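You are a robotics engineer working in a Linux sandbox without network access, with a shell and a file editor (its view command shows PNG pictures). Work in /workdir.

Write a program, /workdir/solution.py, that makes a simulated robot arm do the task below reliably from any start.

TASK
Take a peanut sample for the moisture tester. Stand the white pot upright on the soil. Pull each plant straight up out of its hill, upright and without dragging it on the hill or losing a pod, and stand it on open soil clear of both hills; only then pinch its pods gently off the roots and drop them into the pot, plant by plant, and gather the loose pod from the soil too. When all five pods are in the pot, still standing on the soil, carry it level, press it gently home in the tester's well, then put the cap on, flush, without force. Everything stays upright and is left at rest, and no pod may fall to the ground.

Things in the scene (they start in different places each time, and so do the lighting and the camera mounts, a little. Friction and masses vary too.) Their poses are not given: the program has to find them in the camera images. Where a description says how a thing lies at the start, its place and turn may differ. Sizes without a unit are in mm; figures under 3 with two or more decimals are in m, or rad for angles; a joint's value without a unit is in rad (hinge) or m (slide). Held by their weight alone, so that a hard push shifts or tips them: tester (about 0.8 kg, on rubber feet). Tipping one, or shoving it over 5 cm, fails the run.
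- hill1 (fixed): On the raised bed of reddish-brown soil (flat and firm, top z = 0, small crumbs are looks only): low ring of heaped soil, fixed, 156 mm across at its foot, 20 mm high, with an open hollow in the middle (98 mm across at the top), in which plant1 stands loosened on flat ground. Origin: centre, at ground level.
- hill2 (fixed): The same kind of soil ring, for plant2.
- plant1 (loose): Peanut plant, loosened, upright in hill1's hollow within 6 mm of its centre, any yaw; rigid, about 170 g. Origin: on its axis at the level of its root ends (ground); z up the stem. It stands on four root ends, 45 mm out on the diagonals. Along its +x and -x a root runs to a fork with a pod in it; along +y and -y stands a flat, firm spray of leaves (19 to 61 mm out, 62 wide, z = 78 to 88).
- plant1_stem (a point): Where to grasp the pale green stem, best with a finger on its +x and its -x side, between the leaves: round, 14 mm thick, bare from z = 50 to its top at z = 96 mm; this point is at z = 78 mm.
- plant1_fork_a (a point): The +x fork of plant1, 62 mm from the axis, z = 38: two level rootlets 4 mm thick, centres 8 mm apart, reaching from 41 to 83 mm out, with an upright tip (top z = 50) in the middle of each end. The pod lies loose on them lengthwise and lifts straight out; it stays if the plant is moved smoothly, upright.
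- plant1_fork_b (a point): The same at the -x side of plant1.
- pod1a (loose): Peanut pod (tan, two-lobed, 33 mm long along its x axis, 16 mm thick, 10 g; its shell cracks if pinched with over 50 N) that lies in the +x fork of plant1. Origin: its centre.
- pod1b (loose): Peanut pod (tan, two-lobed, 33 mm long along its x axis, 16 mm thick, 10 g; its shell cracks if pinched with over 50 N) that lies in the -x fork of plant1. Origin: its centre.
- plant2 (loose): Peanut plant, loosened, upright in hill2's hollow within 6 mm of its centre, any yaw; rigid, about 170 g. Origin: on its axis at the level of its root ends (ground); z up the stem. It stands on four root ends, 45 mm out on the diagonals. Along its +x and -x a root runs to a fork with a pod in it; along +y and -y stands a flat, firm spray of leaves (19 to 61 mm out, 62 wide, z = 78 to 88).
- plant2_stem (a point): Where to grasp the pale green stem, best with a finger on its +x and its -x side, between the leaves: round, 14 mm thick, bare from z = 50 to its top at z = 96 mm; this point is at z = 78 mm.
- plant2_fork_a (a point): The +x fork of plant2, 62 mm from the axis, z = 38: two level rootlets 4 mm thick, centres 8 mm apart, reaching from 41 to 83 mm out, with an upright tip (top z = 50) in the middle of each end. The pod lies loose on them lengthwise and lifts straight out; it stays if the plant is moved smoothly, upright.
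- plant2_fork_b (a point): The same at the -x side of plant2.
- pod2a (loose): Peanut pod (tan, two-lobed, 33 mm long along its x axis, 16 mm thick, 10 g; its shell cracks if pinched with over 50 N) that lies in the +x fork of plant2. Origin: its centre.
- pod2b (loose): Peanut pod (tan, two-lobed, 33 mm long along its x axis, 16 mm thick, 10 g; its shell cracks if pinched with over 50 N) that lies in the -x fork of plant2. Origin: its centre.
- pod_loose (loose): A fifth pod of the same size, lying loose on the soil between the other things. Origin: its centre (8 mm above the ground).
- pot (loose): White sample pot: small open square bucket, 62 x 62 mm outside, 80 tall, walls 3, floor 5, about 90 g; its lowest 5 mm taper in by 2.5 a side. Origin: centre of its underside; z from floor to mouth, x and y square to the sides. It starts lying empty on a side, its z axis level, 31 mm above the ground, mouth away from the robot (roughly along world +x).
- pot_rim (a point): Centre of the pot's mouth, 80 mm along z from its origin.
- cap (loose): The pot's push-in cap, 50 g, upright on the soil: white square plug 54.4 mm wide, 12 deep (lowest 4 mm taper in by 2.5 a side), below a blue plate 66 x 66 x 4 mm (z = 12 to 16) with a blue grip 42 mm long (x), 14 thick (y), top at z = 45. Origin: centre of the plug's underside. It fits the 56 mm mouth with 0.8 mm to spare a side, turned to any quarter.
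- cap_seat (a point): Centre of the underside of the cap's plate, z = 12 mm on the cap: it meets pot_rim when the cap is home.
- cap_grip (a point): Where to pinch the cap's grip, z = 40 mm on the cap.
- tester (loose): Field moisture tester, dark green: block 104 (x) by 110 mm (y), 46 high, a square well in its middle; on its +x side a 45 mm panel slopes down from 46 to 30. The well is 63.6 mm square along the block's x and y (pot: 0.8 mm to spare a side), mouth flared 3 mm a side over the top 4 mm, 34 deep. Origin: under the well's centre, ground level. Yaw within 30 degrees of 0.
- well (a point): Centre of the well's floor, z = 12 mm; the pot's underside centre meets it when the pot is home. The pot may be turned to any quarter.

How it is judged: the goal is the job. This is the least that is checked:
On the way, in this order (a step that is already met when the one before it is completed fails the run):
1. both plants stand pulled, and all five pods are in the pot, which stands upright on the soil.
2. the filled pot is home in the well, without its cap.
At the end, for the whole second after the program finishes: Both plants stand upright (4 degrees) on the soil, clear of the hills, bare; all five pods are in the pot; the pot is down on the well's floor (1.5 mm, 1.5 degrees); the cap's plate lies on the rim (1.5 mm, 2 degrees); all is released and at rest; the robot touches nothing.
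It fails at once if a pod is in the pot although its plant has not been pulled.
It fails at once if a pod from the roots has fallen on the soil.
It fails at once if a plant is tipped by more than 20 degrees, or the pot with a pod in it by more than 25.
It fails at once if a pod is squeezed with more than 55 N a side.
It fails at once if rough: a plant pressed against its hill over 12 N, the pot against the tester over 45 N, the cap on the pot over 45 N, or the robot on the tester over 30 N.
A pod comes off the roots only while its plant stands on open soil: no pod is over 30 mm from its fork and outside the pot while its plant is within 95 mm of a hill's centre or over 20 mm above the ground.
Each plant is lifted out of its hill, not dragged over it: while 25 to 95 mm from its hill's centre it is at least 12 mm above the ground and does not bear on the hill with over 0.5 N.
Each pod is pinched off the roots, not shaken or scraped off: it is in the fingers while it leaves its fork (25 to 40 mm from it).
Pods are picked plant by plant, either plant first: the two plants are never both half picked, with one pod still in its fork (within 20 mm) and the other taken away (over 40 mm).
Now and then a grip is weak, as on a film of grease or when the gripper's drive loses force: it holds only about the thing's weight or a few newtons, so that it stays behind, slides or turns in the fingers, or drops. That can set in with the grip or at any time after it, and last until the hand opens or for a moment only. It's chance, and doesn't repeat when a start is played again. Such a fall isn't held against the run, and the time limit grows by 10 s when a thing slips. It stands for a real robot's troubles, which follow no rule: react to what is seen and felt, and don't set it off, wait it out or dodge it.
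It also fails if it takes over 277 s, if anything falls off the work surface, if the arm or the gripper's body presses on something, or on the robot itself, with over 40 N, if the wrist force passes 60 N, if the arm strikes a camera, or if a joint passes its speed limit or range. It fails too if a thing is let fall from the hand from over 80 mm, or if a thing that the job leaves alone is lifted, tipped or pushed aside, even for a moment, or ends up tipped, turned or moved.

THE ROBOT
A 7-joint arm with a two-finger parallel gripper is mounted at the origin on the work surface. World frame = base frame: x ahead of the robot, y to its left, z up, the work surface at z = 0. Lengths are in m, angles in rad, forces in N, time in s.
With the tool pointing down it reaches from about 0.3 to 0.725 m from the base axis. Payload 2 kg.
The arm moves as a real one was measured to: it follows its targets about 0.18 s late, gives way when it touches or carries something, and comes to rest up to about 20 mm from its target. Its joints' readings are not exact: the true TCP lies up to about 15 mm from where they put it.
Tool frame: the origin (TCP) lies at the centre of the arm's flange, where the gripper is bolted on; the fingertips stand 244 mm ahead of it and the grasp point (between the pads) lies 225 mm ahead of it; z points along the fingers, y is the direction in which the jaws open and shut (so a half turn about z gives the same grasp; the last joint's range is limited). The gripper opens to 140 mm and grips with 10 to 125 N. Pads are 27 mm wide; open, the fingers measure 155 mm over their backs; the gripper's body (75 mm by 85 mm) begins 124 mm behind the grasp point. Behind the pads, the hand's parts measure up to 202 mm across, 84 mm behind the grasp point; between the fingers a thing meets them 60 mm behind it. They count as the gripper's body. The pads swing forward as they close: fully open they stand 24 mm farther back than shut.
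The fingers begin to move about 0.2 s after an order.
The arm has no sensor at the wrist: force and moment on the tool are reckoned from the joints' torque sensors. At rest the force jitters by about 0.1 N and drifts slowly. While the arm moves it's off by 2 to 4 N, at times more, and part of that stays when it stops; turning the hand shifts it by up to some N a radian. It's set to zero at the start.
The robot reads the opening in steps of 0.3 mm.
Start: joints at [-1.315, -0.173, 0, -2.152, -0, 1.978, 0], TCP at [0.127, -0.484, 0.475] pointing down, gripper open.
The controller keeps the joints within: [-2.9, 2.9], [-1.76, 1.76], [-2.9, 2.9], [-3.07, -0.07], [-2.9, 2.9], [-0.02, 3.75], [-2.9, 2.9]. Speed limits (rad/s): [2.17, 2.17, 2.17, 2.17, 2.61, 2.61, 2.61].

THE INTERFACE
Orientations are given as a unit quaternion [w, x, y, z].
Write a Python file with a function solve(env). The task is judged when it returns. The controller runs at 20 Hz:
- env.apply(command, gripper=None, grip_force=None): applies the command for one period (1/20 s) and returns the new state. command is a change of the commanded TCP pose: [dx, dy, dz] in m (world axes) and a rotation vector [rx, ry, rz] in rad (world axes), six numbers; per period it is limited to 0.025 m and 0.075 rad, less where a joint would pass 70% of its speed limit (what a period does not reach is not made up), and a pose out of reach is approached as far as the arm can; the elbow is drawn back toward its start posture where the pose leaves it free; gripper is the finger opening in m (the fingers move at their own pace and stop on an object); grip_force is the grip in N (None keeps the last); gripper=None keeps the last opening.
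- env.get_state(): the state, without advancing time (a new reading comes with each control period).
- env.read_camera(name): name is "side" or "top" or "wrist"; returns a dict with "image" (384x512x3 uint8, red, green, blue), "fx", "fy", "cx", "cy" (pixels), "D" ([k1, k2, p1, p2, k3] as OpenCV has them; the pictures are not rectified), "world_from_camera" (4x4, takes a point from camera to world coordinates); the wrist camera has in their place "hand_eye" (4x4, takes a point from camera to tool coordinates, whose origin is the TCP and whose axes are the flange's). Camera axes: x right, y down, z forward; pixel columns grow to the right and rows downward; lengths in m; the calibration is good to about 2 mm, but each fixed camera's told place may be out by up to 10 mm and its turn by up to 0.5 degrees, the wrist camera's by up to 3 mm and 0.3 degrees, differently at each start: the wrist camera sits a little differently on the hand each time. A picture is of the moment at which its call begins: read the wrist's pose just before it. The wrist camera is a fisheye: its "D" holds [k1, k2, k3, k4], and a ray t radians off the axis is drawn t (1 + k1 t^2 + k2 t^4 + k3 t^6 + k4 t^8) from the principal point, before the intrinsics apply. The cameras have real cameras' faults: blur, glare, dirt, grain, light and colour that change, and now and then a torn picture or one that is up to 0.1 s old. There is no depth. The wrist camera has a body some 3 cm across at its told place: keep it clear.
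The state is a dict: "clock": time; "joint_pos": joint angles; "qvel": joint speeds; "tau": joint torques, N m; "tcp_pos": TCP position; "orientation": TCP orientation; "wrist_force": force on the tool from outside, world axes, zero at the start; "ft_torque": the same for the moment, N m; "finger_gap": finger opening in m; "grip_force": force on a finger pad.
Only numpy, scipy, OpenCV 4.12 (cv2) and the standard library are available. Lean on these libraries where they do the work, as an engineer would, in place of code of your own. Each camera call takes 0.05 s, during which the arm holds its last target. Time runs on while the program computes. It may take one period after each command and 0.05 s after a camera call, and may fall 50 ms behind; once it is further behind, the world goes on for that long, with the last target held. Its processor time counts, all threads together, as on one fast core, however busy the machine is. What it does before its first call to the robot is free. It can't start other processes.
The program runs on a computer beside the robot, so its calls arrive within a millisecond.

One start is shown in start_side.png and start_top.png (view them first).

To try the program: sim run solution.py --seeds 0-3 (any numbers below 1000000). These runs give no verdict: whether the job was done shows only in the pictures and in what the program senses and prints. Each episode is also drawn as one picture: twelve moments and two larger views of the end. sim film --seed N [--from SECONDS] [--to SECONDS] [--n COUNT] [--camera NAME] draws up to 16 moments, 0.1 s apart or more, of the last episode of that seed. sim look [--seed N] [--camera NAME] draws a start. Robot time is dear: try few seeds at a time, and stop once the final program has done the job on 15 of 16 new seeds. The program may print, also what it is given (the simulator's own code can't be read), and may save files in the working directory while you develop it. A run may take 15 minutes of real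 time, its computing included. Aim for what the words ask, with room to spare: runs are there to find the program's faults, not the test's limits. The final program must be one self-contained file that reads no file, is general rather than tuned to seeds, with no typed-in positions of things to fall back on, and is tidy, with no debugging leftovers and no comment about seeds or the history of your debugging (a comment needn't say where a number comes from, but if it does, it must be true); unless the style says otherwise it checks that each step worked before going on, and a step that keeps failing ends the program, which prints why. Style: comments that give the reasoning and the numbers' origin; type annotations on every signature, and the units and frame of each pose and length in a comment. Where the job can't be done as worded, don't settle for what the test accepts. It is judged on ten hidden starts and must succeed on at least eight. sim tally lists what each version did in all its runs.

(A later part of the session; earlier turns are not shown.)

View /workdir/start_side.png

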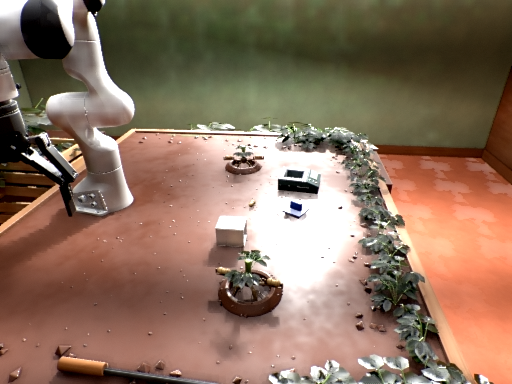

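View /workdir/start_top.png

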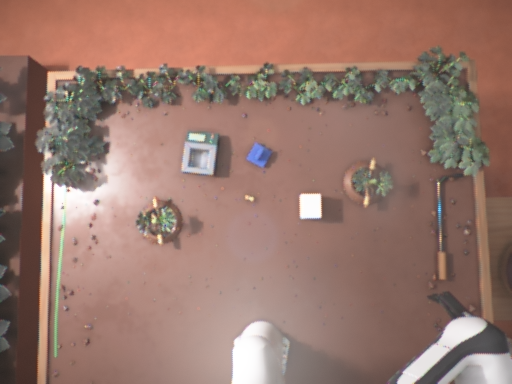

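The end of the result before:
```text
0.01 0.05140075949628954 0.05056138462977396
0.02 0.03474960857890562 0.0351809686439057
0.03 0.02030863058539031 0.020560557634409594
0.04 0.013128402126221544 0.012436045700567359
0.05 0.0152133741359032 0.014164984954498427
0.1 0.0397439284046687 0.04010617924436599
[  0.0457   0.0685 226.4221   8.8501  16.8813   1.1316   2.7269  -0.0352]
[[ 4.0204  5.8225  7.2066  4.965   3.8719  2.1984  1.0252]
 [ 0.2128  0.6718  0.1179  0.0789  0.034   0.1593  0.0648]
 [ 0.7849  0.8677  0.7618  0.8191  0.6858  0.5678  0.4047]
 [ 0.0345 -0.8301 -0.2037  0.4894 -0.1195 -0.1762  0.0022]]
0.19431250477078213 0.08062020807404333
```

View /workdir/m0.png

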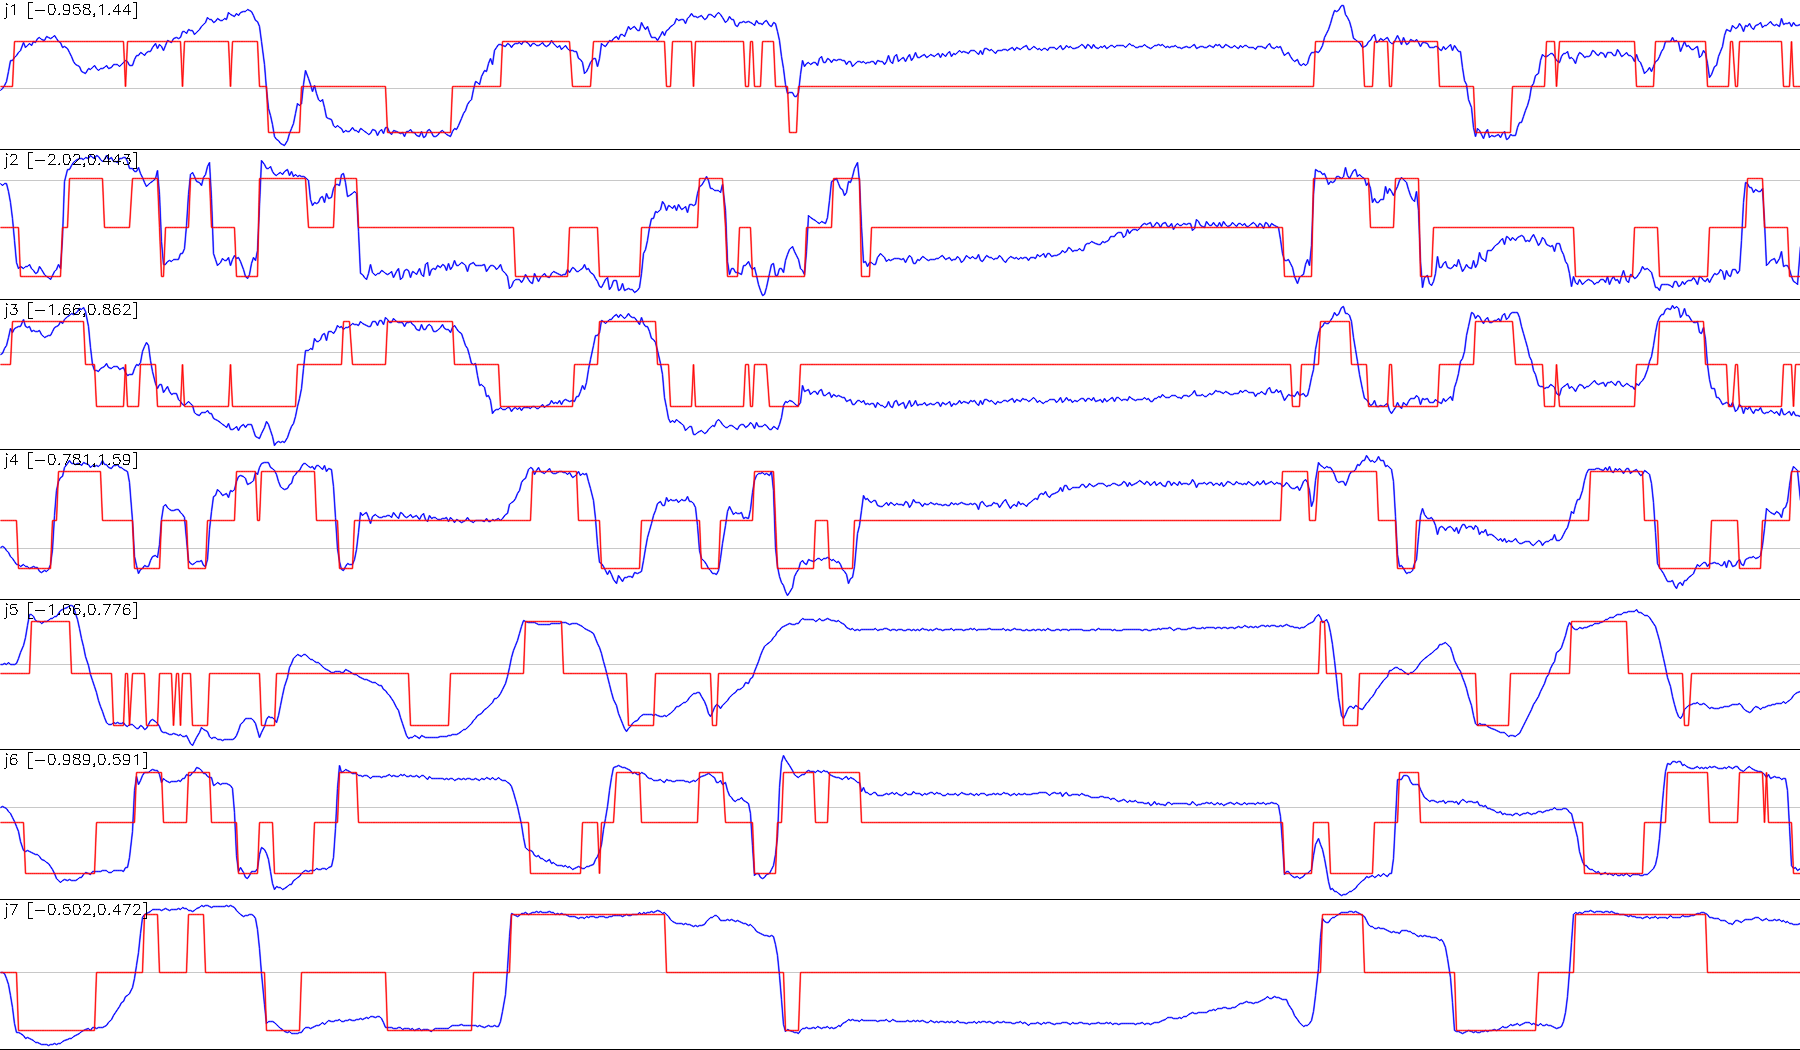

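```bash
cd /workdir; cat > dev/armsim.py <<'E'
from kin import *
q0=np.array([-1.315,-.173,0,-2.152,0,1.978,0])
X0=np.r_[.05,.06,350,13,28,1.7,3.5,.01,[4,6,5,5,3,2,1],[.3,.6,.2,.15,.1,.12,.07],[.9,1,.9,.95,.8,.65,.5],[0,-1,-.2,.55,-.13,-.2,0]]
Kq=np.array([40,30,50,25,35,25,10.])
class Arm:
    def __init__(s,x=X0): s.x=x; s.q=q0.copy(); s.v=np.zeros(7); s.qc=q0.copy(); s.T=fk(q0)[0]; s.h=[q0.copy()]*6; s.t=0; s.rng=np.random.default_rng(0)
    def get_state(s):
        T=fk(s.q)[0]; r=Ro.from_matrix(T[:3,:3]).as_quat()
        return dict(clock=s.t,joint_pos=s.q.copy(),qvel=s.v+s.rng.normal(0,.002,7),tcp_pos=T[:3,3],orientation=r[[3,0,1,2]],wrist_force=np.zeros(3),finger_gap=.14,grip_force=0.)
    def apply(s,d,gripper=None,grip_force=None):
        s.T=s.T.copy(); s.T[:3,3]+=d[:3]; s.T[:3,:3]=Ro.from_rotvec(d[3:]).as_matrix()@s.T[:3,:3]
        x=s.qc; T,J=fk(x); x=x-s.x[0]*(np.eye(7)-np.linalg.pinv(J)@J)[:,2]*x[2]
        for i in range(2):
            T,J=fk(x); x=x+np.linalg.pinv(J)@np.r_[s.T[:3,3]-T[:3,3],Ro.from_matrix(s.T[:3,:3]@T[:3,:3].T).as_rotvec()]
        s.qc=x; return s.tick()
    def tick(s):
        s.h=s.h[1:]+[s.qc]; x=s.x; J=fk(s.q)[1]; W=lambda a,b:J.T@(np.r_[[a]*3,[b]*3][:,None]*J)
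        K=np.diag(Kq)+W(x[2],x[3]); D=np.diag(x[8:15])+W(x[4],x[5]); M=np.diag(abs(x[15:22]))+W(abs(x[6]),abs(x[7])); dt=.01
        A=M/dt+D; H=np.array(s.h); dA=np.diag(A)
        for i in range(5):
            u=4+(i+1)/5-x[1]/.05; k=min(int(u),4); qd=H[k]+(H[k+1]-H[k])*(u-k)
            b=M@s.v/dt+K@(qd-s.q)-x[29:36]; v=s.v.copy()
            for it in range(5):
                for j in range(7):
                    r=b[j]-A[j]@v+dA[j]*v[j]; f=x[22+j]*min(1,.97+abs(v[j])*10); v[j]=(r-max(-f,min(f,r)))/dA[j]
            s.v=v; s.q=s.q+v*dt
        s.t+=.05; return s.get_state()
def replay(x,L):
    a=Arm(x); s=L[0][0]; p=s['tcp_pos']; R=rot(s); a.q=s['joint_pos'].copy(); a.t=s['clock']-.05; out=[]
    for (s,pp,RR) in L:
        while a.t<s['clock']-.075: a.tick()
        RR=Ro.from_quat(RR); out.append(a.apply(np.r_[pp-p,(RR*R.inv()).as_rotvec()])['joint_pos']); p=pp; R=RR
    return np.array(out)
if __name__=='__main__':
    import pickle; from scipy.optimize import least_squares; from multiprocessing import Pool
    np.set_printoptions(precision=4,suppress=True,linewidth=150)
    L=pickle.load(open('data/e1_1.pkl','rb'))['log']; q=np.array([l[0]['joint_pos'] for l in L])
    sc=np.abs(X0)*.3+np.r_[[0]*7,.02,[0]*21,[.1]*7]
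    def f(z): return np.r_[(replay(X0+z*sc,L)-q).ravel()*300,z*3]
    P=Pool(4)
    def jac(z): r=P.map(f,[z]+[z+.05*e for e in np.eye(36)]); return (np.array(r[1:])-r[0]).T/.05
    print(np.std(f(np.zeros(36)))/300)
    r=least_squares(f,np.zeros(36),jac,max_nfev=10); x=X0+r.x*sc
    print(x[:8]);print(x[8:].reshape(4,7)); print(np.std(r.fun[:-36].reshape(-1,7),0)/300); np.save('data/arm.npy',x)
E
export OMP_NUM_THREADS=1 OPENBLAS_NUM_THREADS=1; time python3 dev/armsim.py
```

```text
0.007245371074279359
[  0.0459   0.0691 316.9452  13.1241  28.6332   1.8892   3.761    0.0006]
[[ 4.6344  5.5457  5.4696  5.5841  4.1861  2.2845  1.0053]
 [ 0.282   0.7419  0.176   0.0931  0.0951  0.1455  0.0664]
 [ 0.5136  1.2104  1.0889  1.002   0.6759  0.5545  0.4983]
 [ 0.1086 -1.1181 -0.1898  0.7488 -0.0311 -0.1372 -0.0094]]
[0.0042 0.0023 0.0042 0.0022 0.0027 0.0015 0.0013]

real	4m16.840s
user	13m38.376s
sys	0m0.631s
```

```bash
cd /workdir; cat > dev/servo.py <<'E'
import sys; sys.path.insert(0,'dev')
from armsim import *
XA=np.load('data/arm.npy'); G=np.array([0,0,.225])
FR=np.array([.8,1.1,.9,1.,.68,.55,.48]); BI=np.array([0,-1.1,-.1,.7,-.05,-.14,0]); KX=np.r_[[320]*3,[13]*3]
def down(yaw,pitch=0): return Ro.from_euler('z',yaw)*Ro.from_euler('y',pitch)*Ro.from_euler('x',np.pi)
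def diff(a,b): return np.r_[a[0]-b[0],(a[1]*b[1].inv()).as_rotvec()]
class S:
    def __init__(s,env,P):
        s.e=env; s.P=P; s.s=env.get_state(); s.cmd=(s.s['tcp_pos'],rot(s.s)); s.ref=[s.cmd]*5; s.I=np.zeros(7); s.log=[]
    def step(s,g,R):
        ff,eps,ki,kp,tv,emax,kv=s.P
        s.ref=s.ref[1:]+[(g-R.apply(G),R)]; J=fk(s.s['joint_pos'])[1]; Jp=np.linalg.pinv(J); K=np.diag(Kq)+J.T@(KX[:,None]*J)
        me=(s.s['tcp_pos'],rot(s.s))
        e=diff(s.ref[0],me)*.3+diff(s.ref[1],me)*.7; eq=Jp@e; vq=Jp@diff(s.ref[-1],s.ref[-2])*20
        pred=Jp@diff(s.ref[-1],me)-tv*s.s['qvel']
        s.I+=ki*.05*np.clip(eq,-emax,emax)/(1+kv*abs(vq).max())
        o=J@(np.linalg.solve(K,BI+ff*FR*np.clip(pred/eps,-1,1))+s.I+kp*np.clip(eq,-.02,.02))
        c=(s.ref[-1][0]+o[:3],Ro.from_rotvec(o[3:])*R); s.s=s.e.apply(diff(c,s.cmd)); s.cmd=c
        s.log.append(np.r_[s.s['tcp_pos']+rot(s.s).apply(G)-g,(rot(s.s)*R.inv()).as_rotvec()])
    def move(s,g,R,v,wait=16):
        R0=s.ref[-1][1]; g0=s.ref[-1][0]+R0.apply(G); rv=(R*R0.inv()).as_rotvec()
        n=int(20*max(.3,1.5*np.linalg.norm(g-g0)/v,1.5*np.linalg.norm(rv)/1.2))+1
        for i in range(1,n+1):
            u=i/n; u=u*u*(3-2*u); s.step(g0+(g-g0)*u,Ro.from_rotvec(rv*u)*R0)
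        for i in range(wait): s.step(g,R)
        return np.array(s.log[-n-wait:]),n
def test(P,seed=0,N=8):
    rng=np.random.default_rng(seed); x=XA.copy(); x[22:29]*=rng.uniform(.85,1.15,7); s=S(Arm(x),P); out=[]
    for i in range(N):
        a=rng.uniform(-.7,.7); r=rng.uniform(.38,.66); p=np.array([r*np.cos(a),r*np.sin(a),.14]); R=down(a+rng.uniform(-1.5,1.5))
        for k,(dp,v) in enumerate([(0,.35),(np.r_[rng.normal(0,.004,2),0],.1),([0,0,-.07],.1),([0,0,.07],.15)]):
            p=p+dp; L,n=s.move(p,R,v); d=np.linalg.norm(L[:,:3],axis=1)*1e3; an=np.degrees(np.linalg.norm(L[:,3:],axis=1))
            out.append([d[n+5],d[n+9],d[n+12:].max(),an[n+9],np.linalg.norm(L[:,:2],axis=1).max()*1e3 if k>1 else 0, np.linalg.norm(np.diff(L[n+10:,:3],axis=0),axis=1).mean()*2e4])
    return np.array(out),np.array(s.log)
def cost(z):
    o=np.vstack([test(np.exp(z),k,4)[0] for k in range(3)]); return np.sqrt((o**2).mean(0))@[.5,1,1,2,.5,.15]
if __name__=='__main__':
    np.set_printoptions(precision=3,suppress=True,linewidth=150)
    from multiprocessing import Pool
    P=Pool(4); z=np.log([.8,.004,2,.3,.12,.01,3]); sg=np.ones(7)*.5; rng=np.random.default_rng(0)
    print(np.sqrt((test([0,1,3,0,0,.02,3])[0]**2).mean(0)))
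    for it in range(8):
        Z=z+sg*rng.normal(size=(24,7)); c=np.array(P.map(cost,Z)); b=Z[np.argsort(c)[:6]]; z=b.mean(0); sg=.6*sg+.4*b.std(0); print(c.min(),np.exp(z),flush=True)
    o,L=test(np.exp(z),9); print(np.sqrt((o**2).mean(0)),o.max(0))
    plot([('xyz'[j%3],[np.clip(L[:800,j],-.005,.005) if j<3 else np.clip(L[:800,j],-.02,.02)]) for j in range(6)],'m0.png')
E
export OMP_NUM_THREADS=1 OPENBLAS_NUM_THREADS=1; time python3 dev/servo.py
```

```text
[ 7.672  6.308  5.304  0.777  5.615 16.206]
4.799739982168407 [0.851 0.003 1.59  0.308 0.099 0.007 3.563]
4.271684167489572 [0.932 0.003 0.888 0.353 0.09  0.007 4.168]
4.529046876009706 [0.962 0.003 0.437 0.35  0.091 0.01  4.08 ]
4.334515252752491 [1.076 0.004 0.435 0.312 0.1   0.009 3.391]
4.071912427716164 [1.145 0.003 0.271 0.281 0.092 0.006 4.129]
3.875795411182524 [1.167 0.003 0.247 0.238 0.089 0.005 3.623]
3.7052224487505234 [1.144 0.003 0.193 0.202 0.098 0.004 3.582]
3.6184762063586926 [1.164 0.003 0.091 0.184 0.1   0.003 3.735]
[2.556 1.187 1.467 0.177 1.001 7.692] [11.205  2.585  4.225  0.486  2.213 20.872]

real	7m39.691s
user	28m44.227s
sys	0m0.799s
```

```bash
cd /workdir; python3 -c "
import pickle,sys; sys.path.insert(0,'dev')
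from mos import *
a=pickle.load(open('data/e1_0.pkl','rb'))['shots'];b=pickle.load(open('data/e1_1.pkl','rb'))['shots']
def cr(s,x,y): return (np.clip(s[2]['image'][y-100:y+100,x-100:x+100]*1.35,0,255)).astype(np.uint8)
mosaic([cr(a[11],250,190),cr(a[13],270,180),cr(a[33],270,200),cr(b[11],220,205),cr(b[13],240,160),cr(b[39],255,220)],'m0.png',3,None,3)
"
```

View /workdir/m0.png

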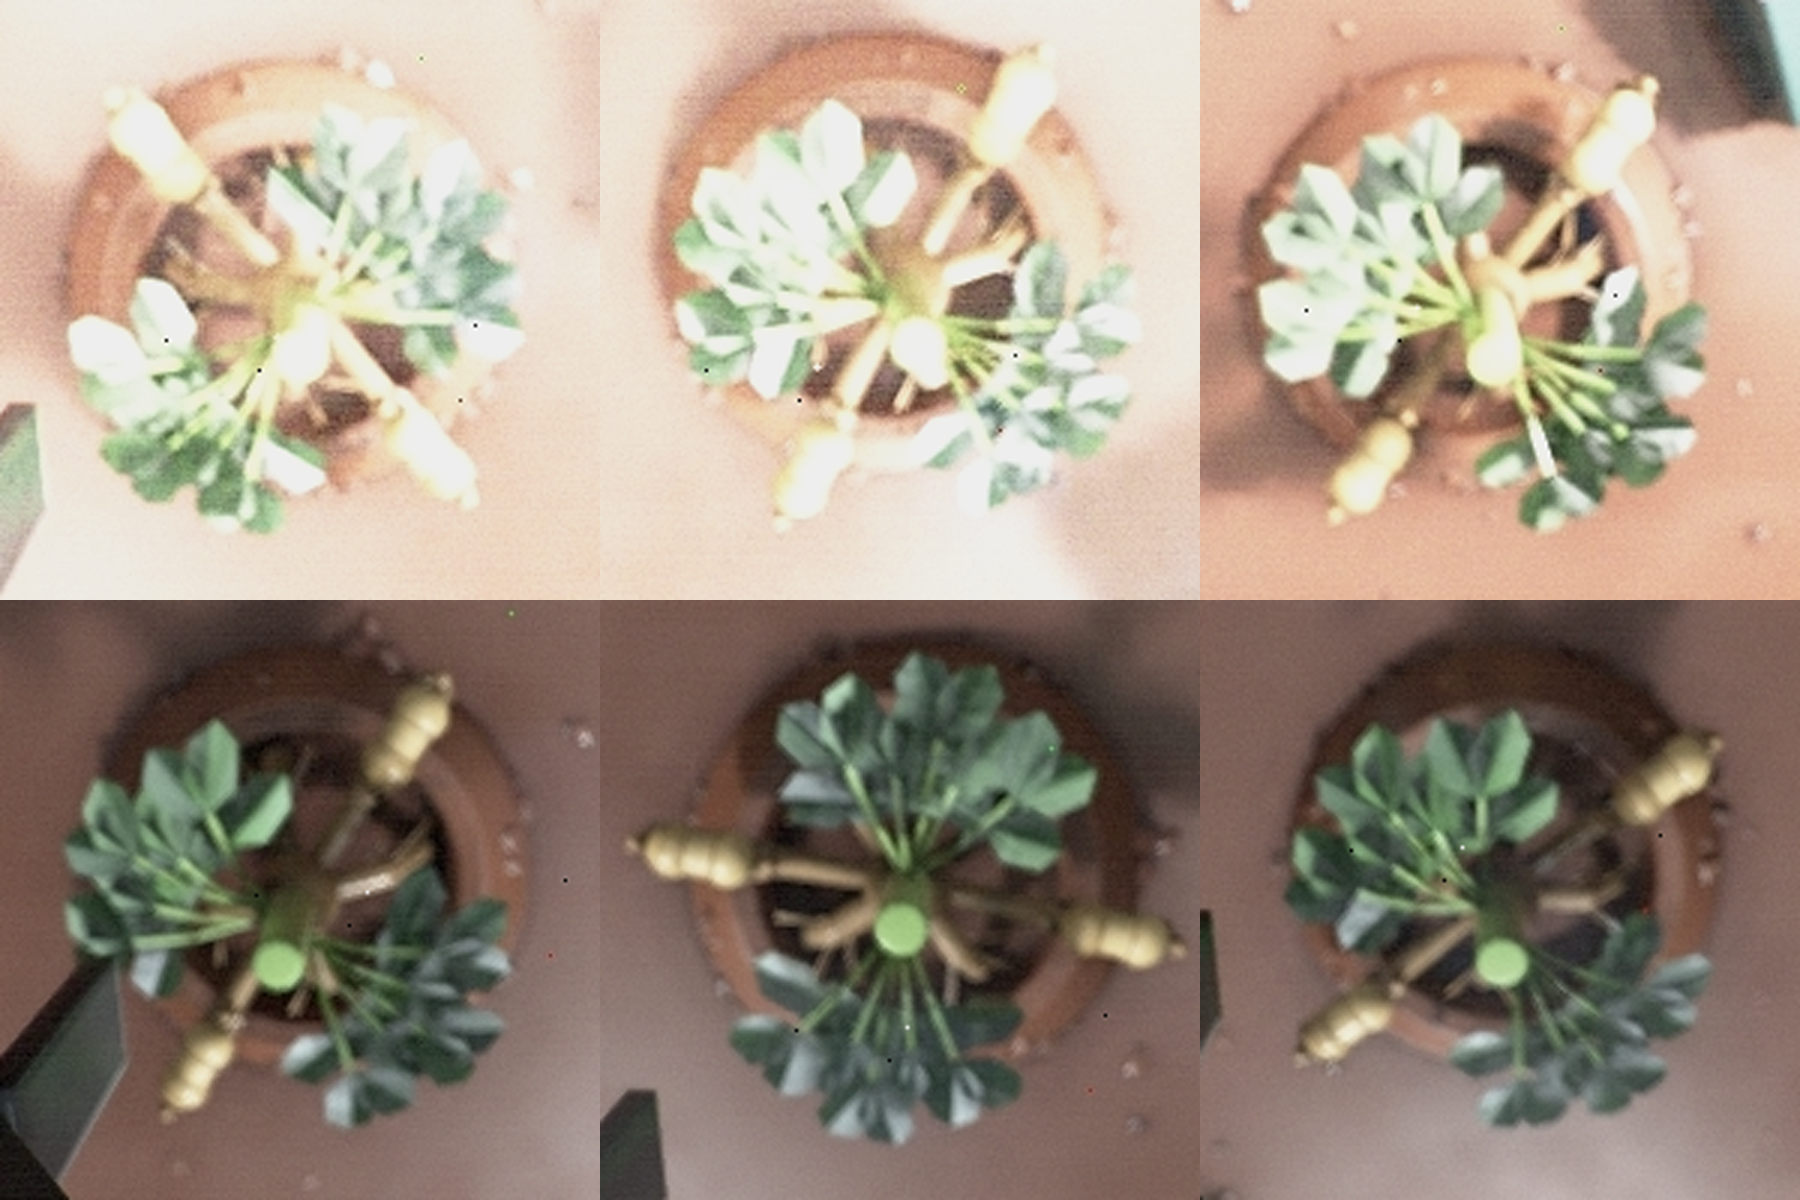

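```bash
cd /workdir; python3 -c "
import pickle,sys; sys.path.insert(0,'dev')
from mos import *
a=pickle.load(open('data/e1_0.pkl','rb'))['shots'];b=pickle.load(open('data/e1_1.pkl','rb'))['shots']
def cr(s,x,y): return (np.clip(s[2]['image'][y-100:y+100,x-100:x+100]*1.35,0,255)).astype(np.uint8)
mosaic([cr(b[33],250,215),cr(b[35],240,200),cr(a[37],260,205),cr(b[17],230,230),cr(b[25],260,240),cr(a[25],260,240)],'m0.png',3,None,3)
"
```

View /workdir/m0.png

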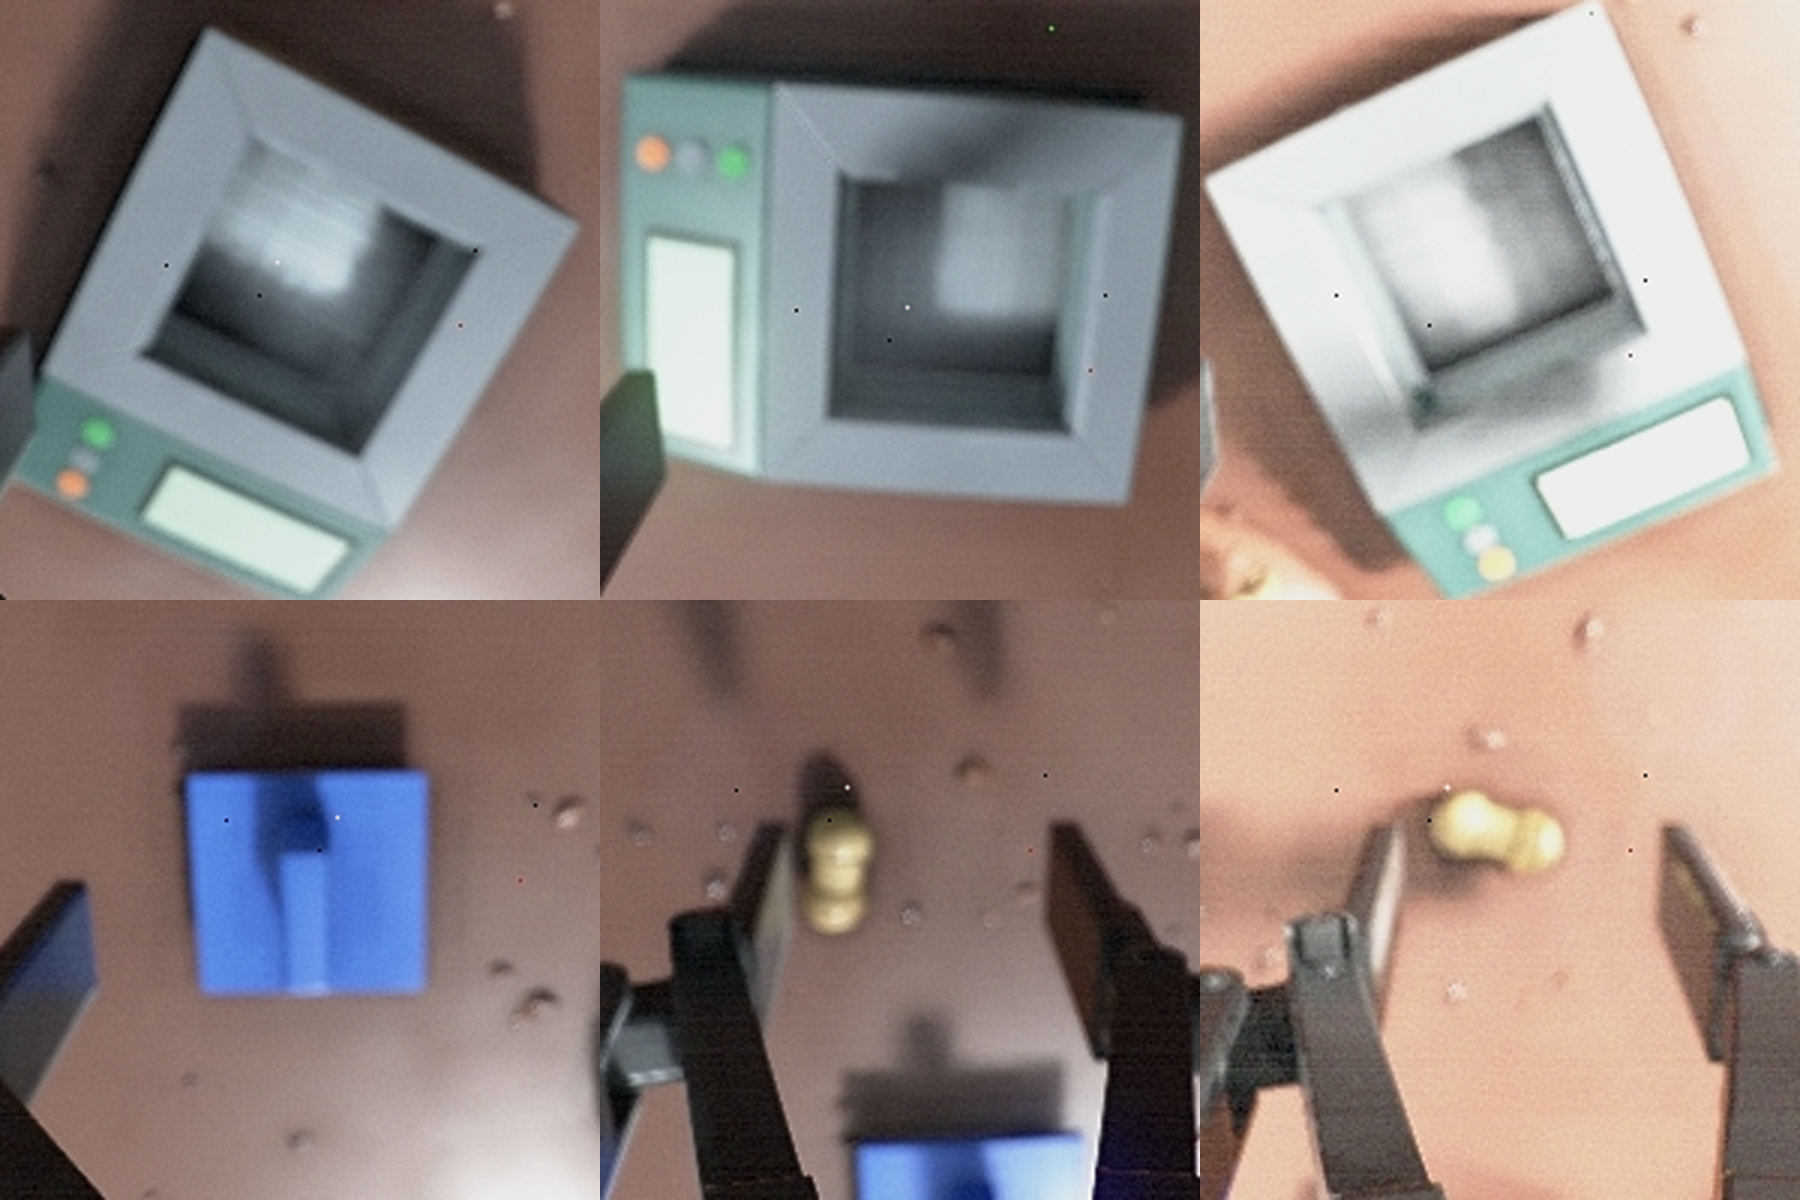

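```bash
cd /workdir; cat > dev/vis.py <<'E'
from __future__ import annotations
from dataclasses import dataclass
from typing import Any, Callable
import cv2, numpy as np
from scipy.spatial.transform import Rotation
cv2.setNumThreads(1)
Array=np.ndarray
MM=1e-3
def pose(xyz=(0,0,0), yaw=0., pitch=0., roll=0.):
    T=np.eye(4); T[:3,:3]=Rotation.from_euler('ZYX',[yaw,pitch,roll]).as_matrix(); T[:3,3]=xyz; return T
def carry(T,p): return p@T[:3,:3].T+T[:3,3]
def nudge(T,d):
    o=T.copy(); o[:3,3]+=d[:3]; o[:3,:3]=cv2.Rodrigues(np.asarray(d[3:],float))[0]@T[:3,:3]; return o
def yaw_of(T): return float(np.arctan2(T[1,0],T[0,0]))
inv=np.linalg.inv
WRIST_K=np.array([[335.,0,319.5],[0,335.,223.5],[0,0,1]]); WRIST_SIZE=(640,448)
def tip_z(gap): return 0.244-0.024*(gap/.14)**2.3
class View:
    def __init__(s,image,K,T,valid):
        s.image=image; s.K=K; s.T=T; s.valid=valid; s._g={}
    def project(s,p):
        c=carry(inv(s.T),p); return c[...,:2]/np.maximum(c[...,2:],1e-3)*s.K[[0,1],[0,1]]+s.K[:2,2]
    def gradient(s,blur):
        if blur not in s._g:
            im=cv2.GaussianBlur(s.image,(0,0),blur)
            s._g[blur]=[cv2.Sobel(im,cv2.CV_32F,1-k,k,scale=blur**.5/8)*s.valid[...,None] for k in (0,1)]
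        return s._g[blur]
    def response(s,px,normal,colour,blur):
        """px (n,m,k,2), normal (m,2), colour (m,3) -> (n,m)"""
        n,m,k,_=px.shape; at=px.reshape(n,m*k,2).astype(np.float32)
        gx,gy=(cv2.remap(g,at,None,cv2.INTER_LINEAR).reshape(n,m,k,3).mean(2) for g in s.gradient(blur))
        step=-(gx*normal[:,:1]+gy*normal[:,1:])
        return np.where(colour.any(1),np.maximum(np.einsum('nmc,mc->nm',step,colour),0),np.linalg.norm(step@OPPONENT.T,axis=2))
OPPONENT=np.array([[.27,.27,.27],[1,-1,0],[0,.7,-.7]],np.float32)
ANY=(0,0,0); WHITE=(-.3,.5,.7); BLUE=(-.7,0,.7); TAN=(-.5,1.6,-.7); GREY=(-1.,.9,.4); DARK=(.3,.3,.3)
def hand_mask(K,hand_eye,gap):
    v=View(None,K,hand_eye,None); m=np.ones(WRIST_SIZE[::-1],np.uint8); t=tip_z(gap); h=gap/2
    for s in (-1,1):
        for parts in ([(.016,h-.002,h+.01,t+.002),(.016,h-.002,h+.012,t-.07)],[(.02,h-.001,h+.036,t-.05),(.022,.006,.062,.09)]):
            p=np.array([(a*x,s*y,z) for x,y0,y1,z in parts for a in (-1,1) for y in (y0,y1)])
            cv2.fillConvexPoly(m,cv2.convexHull(v.project(p).round().astype(np.int32)),0)
    m[405:]=0
    return m
_maps={}
def rectify(c,ims):
    if not _maps:
        K=np.array([[c['fx'],0,c['cx']],[0,c['fy'],c['cy']],[0,0,1]])
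        _maps['m']=cv2.fisheye.initUndistortRectifyMap(K,c['D'],np.eye(3),WRIST_K,WRIST_SIZE,cv2.CV_32FC1)
        _maps['v']=cv2.erode(cv2.remap(np.ones((384,512),np.uint8),*_maps['m'],cv2.INTER_NEAREST),np.ones((9,9),np.uint8),borderValue=0)
    im=np.mean(ims,0).astype(np.float32); med=cv2.medianBlur(im,3); im=np.where(abs(im-med)>25,med,im)
    return cv2.remap(im,*_maps['m'],cv2.INTER_LINEAR,borderMode=cv2.BORDER_REPLICATE),_maps['v']
# shapes: eye (object frame) -> (m,9) a,b,colour ; inside on the left going a->b seen from the eye
def line(a,b,colour,step=.018):
    a,b=np.array(a,float),np.array(b,float); n=max(1,round(np.linalg.norm(b-a)/step)); p=np.linspace(a+(b-a)*.04,b-(b-a)*.04,n+1)
    return [np.r_[p[i],p[i+1],colour] for i in range(n)]
def loop(c,colour,step=.018): return [e for i in range(len(c)) for e in line(c[i],c[(i+1)%len(c)],colour,step)]
def square(hx,hy,z): return np.array([(hx,-hy,z),(hx,hy,z),(-hx,hy,z),(-hx,-hy,z)])
def outline(points,eye,colour,step=.018,least=.006):
    ax=points.mean(0)-eye; ax/=np.linalg.norm(ax); u=np.cross(ax,[.48,.6,.64]); u/=np.linalg.norm(u); v=np.cross(u,ax); d=points-eye
    h=points[cv2.convexHull((np.c_[d@u,d@v]/(d@ax)[:,None]).astype(np.float32),returnPoints=False).ravel()]
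    return [e for a,b in zip(h,np.roll(h,-1,0)) if np.linalg.norm(a-b)>least for e in line(a,b,colour,step)]
POT=np.vstack([square(.031,.031,.08),square(.031,.031,.005),square(.0285,.0285,0)])
def pot_shape(eye):
    e=outline(POT,eye,WHITE)
    if eye[2]>.12: e+=loop(square(.031,.031,.08),WHITE)+loop(square(.028,.028,.08)[::-1],WHITE)
    else:
        k=np.argmax(abs(eye[:2])); i={(0,1):0,(1,1):1,(0,-1):2,(1,-1):3}[k,int(np.sign(eye[k]))]; j=(i+1)%4
        e+=loop(POT[[4+i,4+j,j,i]],WHITE)
    return np.array(e)
CAP=np.vstack([square(.033,.033,.012),square(.033,.033,.016)])
def cap_shape(eye):
    return np.array(outline(np.vstack([CAP,square(.021,.007,.045)]),eye,BLUE)+loop(square(.021,.007,.045),ANY,.03))
def tester_shape(eye):
    top=square(.052,.055,.046); toe=np.array([(.097,-.055,.03),(.097,.055,.03)])
    return np.array(loop(top,ANY,.025)+loop(square(.0348,.0348,.046)[::-1],ANY)+line(top[0],toe[0],GREY,.025)+line(toe[0],toe[1],GREY,.025)+line(toe[1],top[1],GREY,.025))
def arc(c,r,u,v,a0,a1,n,colour):
    a=np.linspace(a0,a1,n+1)[:,None]; p=c+r*(np.cos(a)*u+np.sin(a)*v); return [np.r_[p[i],p[i+1],colour] for i in range(n)]
def pod_edges(c,eye):
    e=[]
    for s in (-1,1):
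        o=c+[s*.0085,0,0]; w=eye-o; w/=np.linalg.norm(w); u=np.array([s,0,0.])-w*w[0]*s; u/=np.linalg.norm(u)
        e+=arc(o,.0081,u,np.cross(w,u),-2.1,2.1,6,TAN)
    return e
def pod_shape(eye): return np.array(pod_edges(np.zeros(3),eye))
X,Y,Z=np.eye(3)
def plant_shape(eye):
    e=arc(Z*.096,.0072,X,Y,0,2*np.pi,10,TAN)
    for s in (-1,1): e+=pod_edges(np.array([s*.062,0,.047]),eye)
    return np.array(e)
def pads_shape(eye,gap=.14):
    e=[]; t=tip_z(gap)
    for s in (-1,1):
        i,o=s*gap/2,s*(gap/2+.0075); c=np.array([(-.0135,o,t-.035),(-.0135,o,t),(-.0135,i,t),(.0135,i,t),(.0135,i,t-.04)])[::s]
        for a,b in zip(c,c[1:]): e+=line(a,b,ANY,.012)
    return np.array(e)
ALONG=np.linspace(.125,.875,4)[:,None]
def lay(view,shape,T):
    E=shape(carry(inv(T),view.T[:3,3])); P=E[:,None,:3]+ALONG*(E[:,None,3:6]-E[:,None,:3]); px=view.project(carry(T,P))
    t=px[:,-1]-px[:,0]; n=np.c_[-t[:,1],t[:,0]]/np.maximum(np.linalg.norm(t,axis=1,keepdims=True),1e-6)
    return P,px,n,E[:,6:]
SOFT=2.
def search(views,shape,T,reach,turn,step=.002,dyaw=.07,blur=2.):
    g=np.arange(-reach,reach+1e-9,step); S=np.stack(np.meshgrid(g,g,0),-1).reshape(-1,3); best=(-1,T)
    for a in np.arange(-turn,turn+1e-9,dyaw):
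        Ta=nudge(T,[0,0,0,0,0,a]); sc=0
        for v in views:
            P,px,n,col=lay(v,shape,Ta); r=v.response(v.project(carry(Ta,P[:,1::2]*.5+P[:,::2]*.5)+S[:,None,None]),n,col,blur); sc=sc+(r/(r+SOFT)).mean(1)
        i=np.argmax(sc)
        if sc[i]>best[0]: best=(sc[i],nudge(Ta,np.r_[S[i],0,0,0]))
    return best[1],best[0]/len(views)
def match(v,shape,T,w):
    P,px,n,col=lay(v,shape,T); o=np.arange(-w,w+.01,.5)
    r=v.response(px+o[:,None,None,None]*n[:,None],n,col,1.)
    peak=(r[1:-1]>r[:-2])&(r[1:-1]>=r[2:]); k=np.argmax(peak*r[1:-1]*np.exp(-.5*(o[1:-1,None]/w*1.5)**2),0)+1; m=np.arange(len(n))
    a,b,c=r[k-1,m],r[k,m],r[k+1,m]; off=o[k]+.25*(a-c)/np.minimum(a-2*b+c,-1e-6)
    seen=cv2.remap(v.valid,px.astype(np.float32),None,cv2.INTER_NEAREST).min(1)>0
    wt=peak[k-1,m]*b/(b+SOFT)*seen; off=np.where(wt>0,off,0)
    return P.mean(1),n,(px.mean(1)*n).sum(1)+off,wt,seen
def refine(views,shape,T0,sigma):
    sigma=np.array(sigma,float); free=np.flatnonzero(sigma); d=np.zeros(6)
    for w in (4,3,2.5):
        marks=[match(v,shape,nudge(T0,d),w) for v in views]; wt=np.concatenate([m[3] for m in marks])
        def res(d):
            T=nudge(T0,d); return np.concatenate([(v.project(carry(T,P))*n).sum(1)-c for v,(P,n,c,_,_) in zip(views,marks)])
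        r0=res(d); J=np.array([(res(d+1e-5*np.eye(6)[i])-r0)/1e-5 for i in free]).T; x=np.zeros(len(free))
        for it in range(5):
            r=r0+J@x; W=wt/(1+(r/(w/4))**2)/.7**2; H=J.T@(W[:,None]*J)+np.diag(sigma[free]**-2.); x=-np.linalg.solve(H,J.T@(W*r0)+d[free]/sigma[free]**2)
        d[free]+=x
    r=res(d); seen=np.concatenate([m[4] for m in marks]); good=wt*np.exp(-.5*r**2)
    sd=np.zeros(6); sd[free]=np.sqrt(np.diag(inv(H)))
    return nudge(T0,d),good.sum()/max(seen.sum(),1),sd,marks,seen.mean()
def draw(v,shape,T,im=None,S=3,col=(255,0,255)):
    if im is None: im=cv2.resize(np.clip(v.image*1.3,0,255).astype(np.uint8),None,fx=S,fy=S,interpolation=cv2.INTER_CUBIC)
    P,px,n,_=lay(v,shape,T)
    for p,k in zip((px+.5)*S-.5,n):
        cv2.line(im,tuple(p[0].round().astype(int)),tuple(p[-1].round().astype(int)),col,1); m=p.mean(0); cv2.line(im,tuple(m.round().astype(int)),tuple((m+k*4).round().astype(int)),(0,255,255),1)
    return im
def crop(im,c,h):
    im=cv2.copyMakeBorder(im,h,h,h,h,0); x,y=np.clip(np.round(c).astype(int),0,[im.shape[1]-2*h,im.shape[0]-2*h]); return im[y:y+2*h,x:x+2*h]
E
cat > dev/a3.py <<'E'
import sys; sys.path.insert(0,'dev')
from vis import *; from mos import *; import pickle
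np.set_printoptions(precision=2,suppress=True,linewidth=150)
c=pickle.load(open('data/e1_1.pkl','rb'))['shots'][0][2]; HE=c['hand_eye']; out=[];ims=[]
for s in range(40):
    im,val=rectify(c,[cv2.imread(f'looks/wrist_{s}.png')[...,::-1]]); v=View(im,WRIST_K,HE,val)
    T,sc=search([v],pads_shape,np.eye(4),.005,0,.001,blur=1.5); T,q,sd,m,_=refine([v],pads_shape,T,[.003,.003,.003,0,0,0]); out.append(T[:3,3]*1e3); print(s,out[-1],round(q,2),sd[:3]*1e3)
    if s in(0,1,3): ims.append(draw(v,pads_shape,T)[700:1000,300:1700])
print(np.mean(out,0),np.std(out,0))
sh=pickle.load(open('data/e1_1.pkl','rb'))['shots']; row=[]
for i in (21,23,25,27):
    im,val=rectify(c,[sh[i][2]['image']]); g=sh[i][1]['finger_gap']; v=View(im,WRIST_K,HE,val)
    T,sc=search([v],lambda e:pads_shape(e,g),np.eye(4),.005,0,.001,blur=1.5); T,q,sd,m,_=refine([v],lambda e:pads_shape(e,g),T,[.003,.003,.003,0,0,0]); print(g,T[:3,3]*1e3,q,sd[:3]*1e3)
    im=im*1.4; im[hand_mask(WRIST_K,HE,g)==0]+=[60,0,60]; row.append(cv2.resize(np.clip(im,0,255).astype(np.uint8),(350,300)))
mosaic(ims+[np.hstack(row)],'m0.png',1)
E
python3 dev/a3.py
```

View /workdir/m0.png

```text
0 [5.9  2.53 4.35] 0.57 [0.23 0.2  0.92]
1 [ 2.86  2.6  -2.79] 0.54 [0.23 0.18 0.72]
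2 [ 3.77 -0.16 -1.45] 0.51 [0.25 0.19 0.66]
3 [-1.02  0.42 -3.39] 0.53 [0.29 0.17 0.61]
4 [ 0.1   0.12 -0.22] 0.46 [0.32 0.22 0.7 ]
5 [ 0.03  0.08 -1.24] 0.47 [0.26 0.21 0.79]
6 [ 1.45 -0.52 -3.89] 0.54 [0.23 0.18 0.62]
7 [-0.41  0.89 -2.4 ] 0.57 [0.26 0.18 0.66]
8 [ 1.37  1.37 -3.28] 0.48 [0.33 0.21 0.64]
9 [ 1.72 -0.78 -3.03] 0.47 [0.24 0.18 0.68]
10 [3.36 3.   0.32] 0.53 [0.25 0.22 0.81]
11 [ 3.36 -1.32 -0.52] 0.5 [0.26 0.22 0.75]
12 [-0.19  0.17 -2.59] 0.49 [0.24 0.23 0.79]
13 [ 1.52 -1.38 -3.19] 0.52 [0.23 0.18 0.66]
14 [ 3.09 -0.18 -2.46] 0.48 [0.25 0.2  0.71]
15 [ 1.82  3.6  -3.65] 0.54 [0.22 0.19 0.81]
16 [ 3.51  1.12 -3.5 ] 0.58 [0.23 0.18 0.77]
17 [-0.03  0.71 -3.55] 0.5 [0.24 0.19 0.67]
18 [ 2.74 -0.51 -3.17] 0.37 [0.33 0.27 0.76]
19 [ 2.44  2.17 -1.87] 0.47 [0.28 0.21 0.71]
20 [ 1.49  0.25 -2.65] 0.53 [0.25 0.2  0.66]
21 [ 0.69 -0.02 -2.71] 0.48 [0.24 0.19 0.68]
22 [ 2.11 -0.33 -0.66] 0.5 [0.27 0.21 0.63]
23 [ 3.03  0.12 -4.07] 0.45 [0.3  0.22 0.76]
24 [-1.04  3.19 -1.23] 0.54 [0.23 0.21 0.74]
25 [ 3.15  2.61 -2.57] 0.54 [0.23 0.17 0.68]
26 [ 4.42  1.42 -2.83] 0.48 [0.26 0.19 0.71]
27 [-0.18 -1.5  -1.66] 0.48 [0.31 0.2  0.68]
28 [-0.97  1.53 -1.06] 0.44 [0.32 0.22 0.67]
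29 [ 2.86  0.16 -3.12] 0.52 [0.26 0.21 0.6 ]
30 [ 3.12  0.62 -0.69] 0.56 [0.23 0.18 0.67]
31 [-0.8  -2.67 -1.62] 0.41 [0.3  0.26 0.79]
32 [ 1.47  0.95 -3.14] 0.49 [0.24 0.19 0.66]
33 [-0.24  0.43 -1.2 ] 0.5 [0.25 0.19 0.69]
34 [ 3.49  1.39 -1.88] 0.56 [0.22 0.18 0.71]
35 [ 3.27  0.02 -0.27] 0.5 [0.28 0.21 0.63]
36 [ 1.26 -0.77 -0.39] 0.52 [0.24 0.18 0.65]
37 [2.24 0.86 0.05] 0.45 [0.3  0.21 0.62]
38 [ 3.64  0.41 -2.84] 0.55 [0.24 0.19 0.84]
39 [ 1.17 -0.86 -2.22] 0.51 [0.24 0.18 0.67]
[ 1.79  0.54 -1.96] [1.69 1.36 1.56]
0.14005800000000002 [ 2.88  2.21 -2.39] 0.44980522772730364 [0.25 0.2  0.74]
0.099882 [ 2.15  1.82 -1.32] 0.4608978323273627 [0.34 0.24 1.02]
0.059985000000000004 [ 2.42  1.68 -0.77] 0.5416150961797557 [0.46 0.2  1.35]
0.030132 [3.28 1.55 0.93] 0.45917347952525234 [0.67 0.21 1.99]
```

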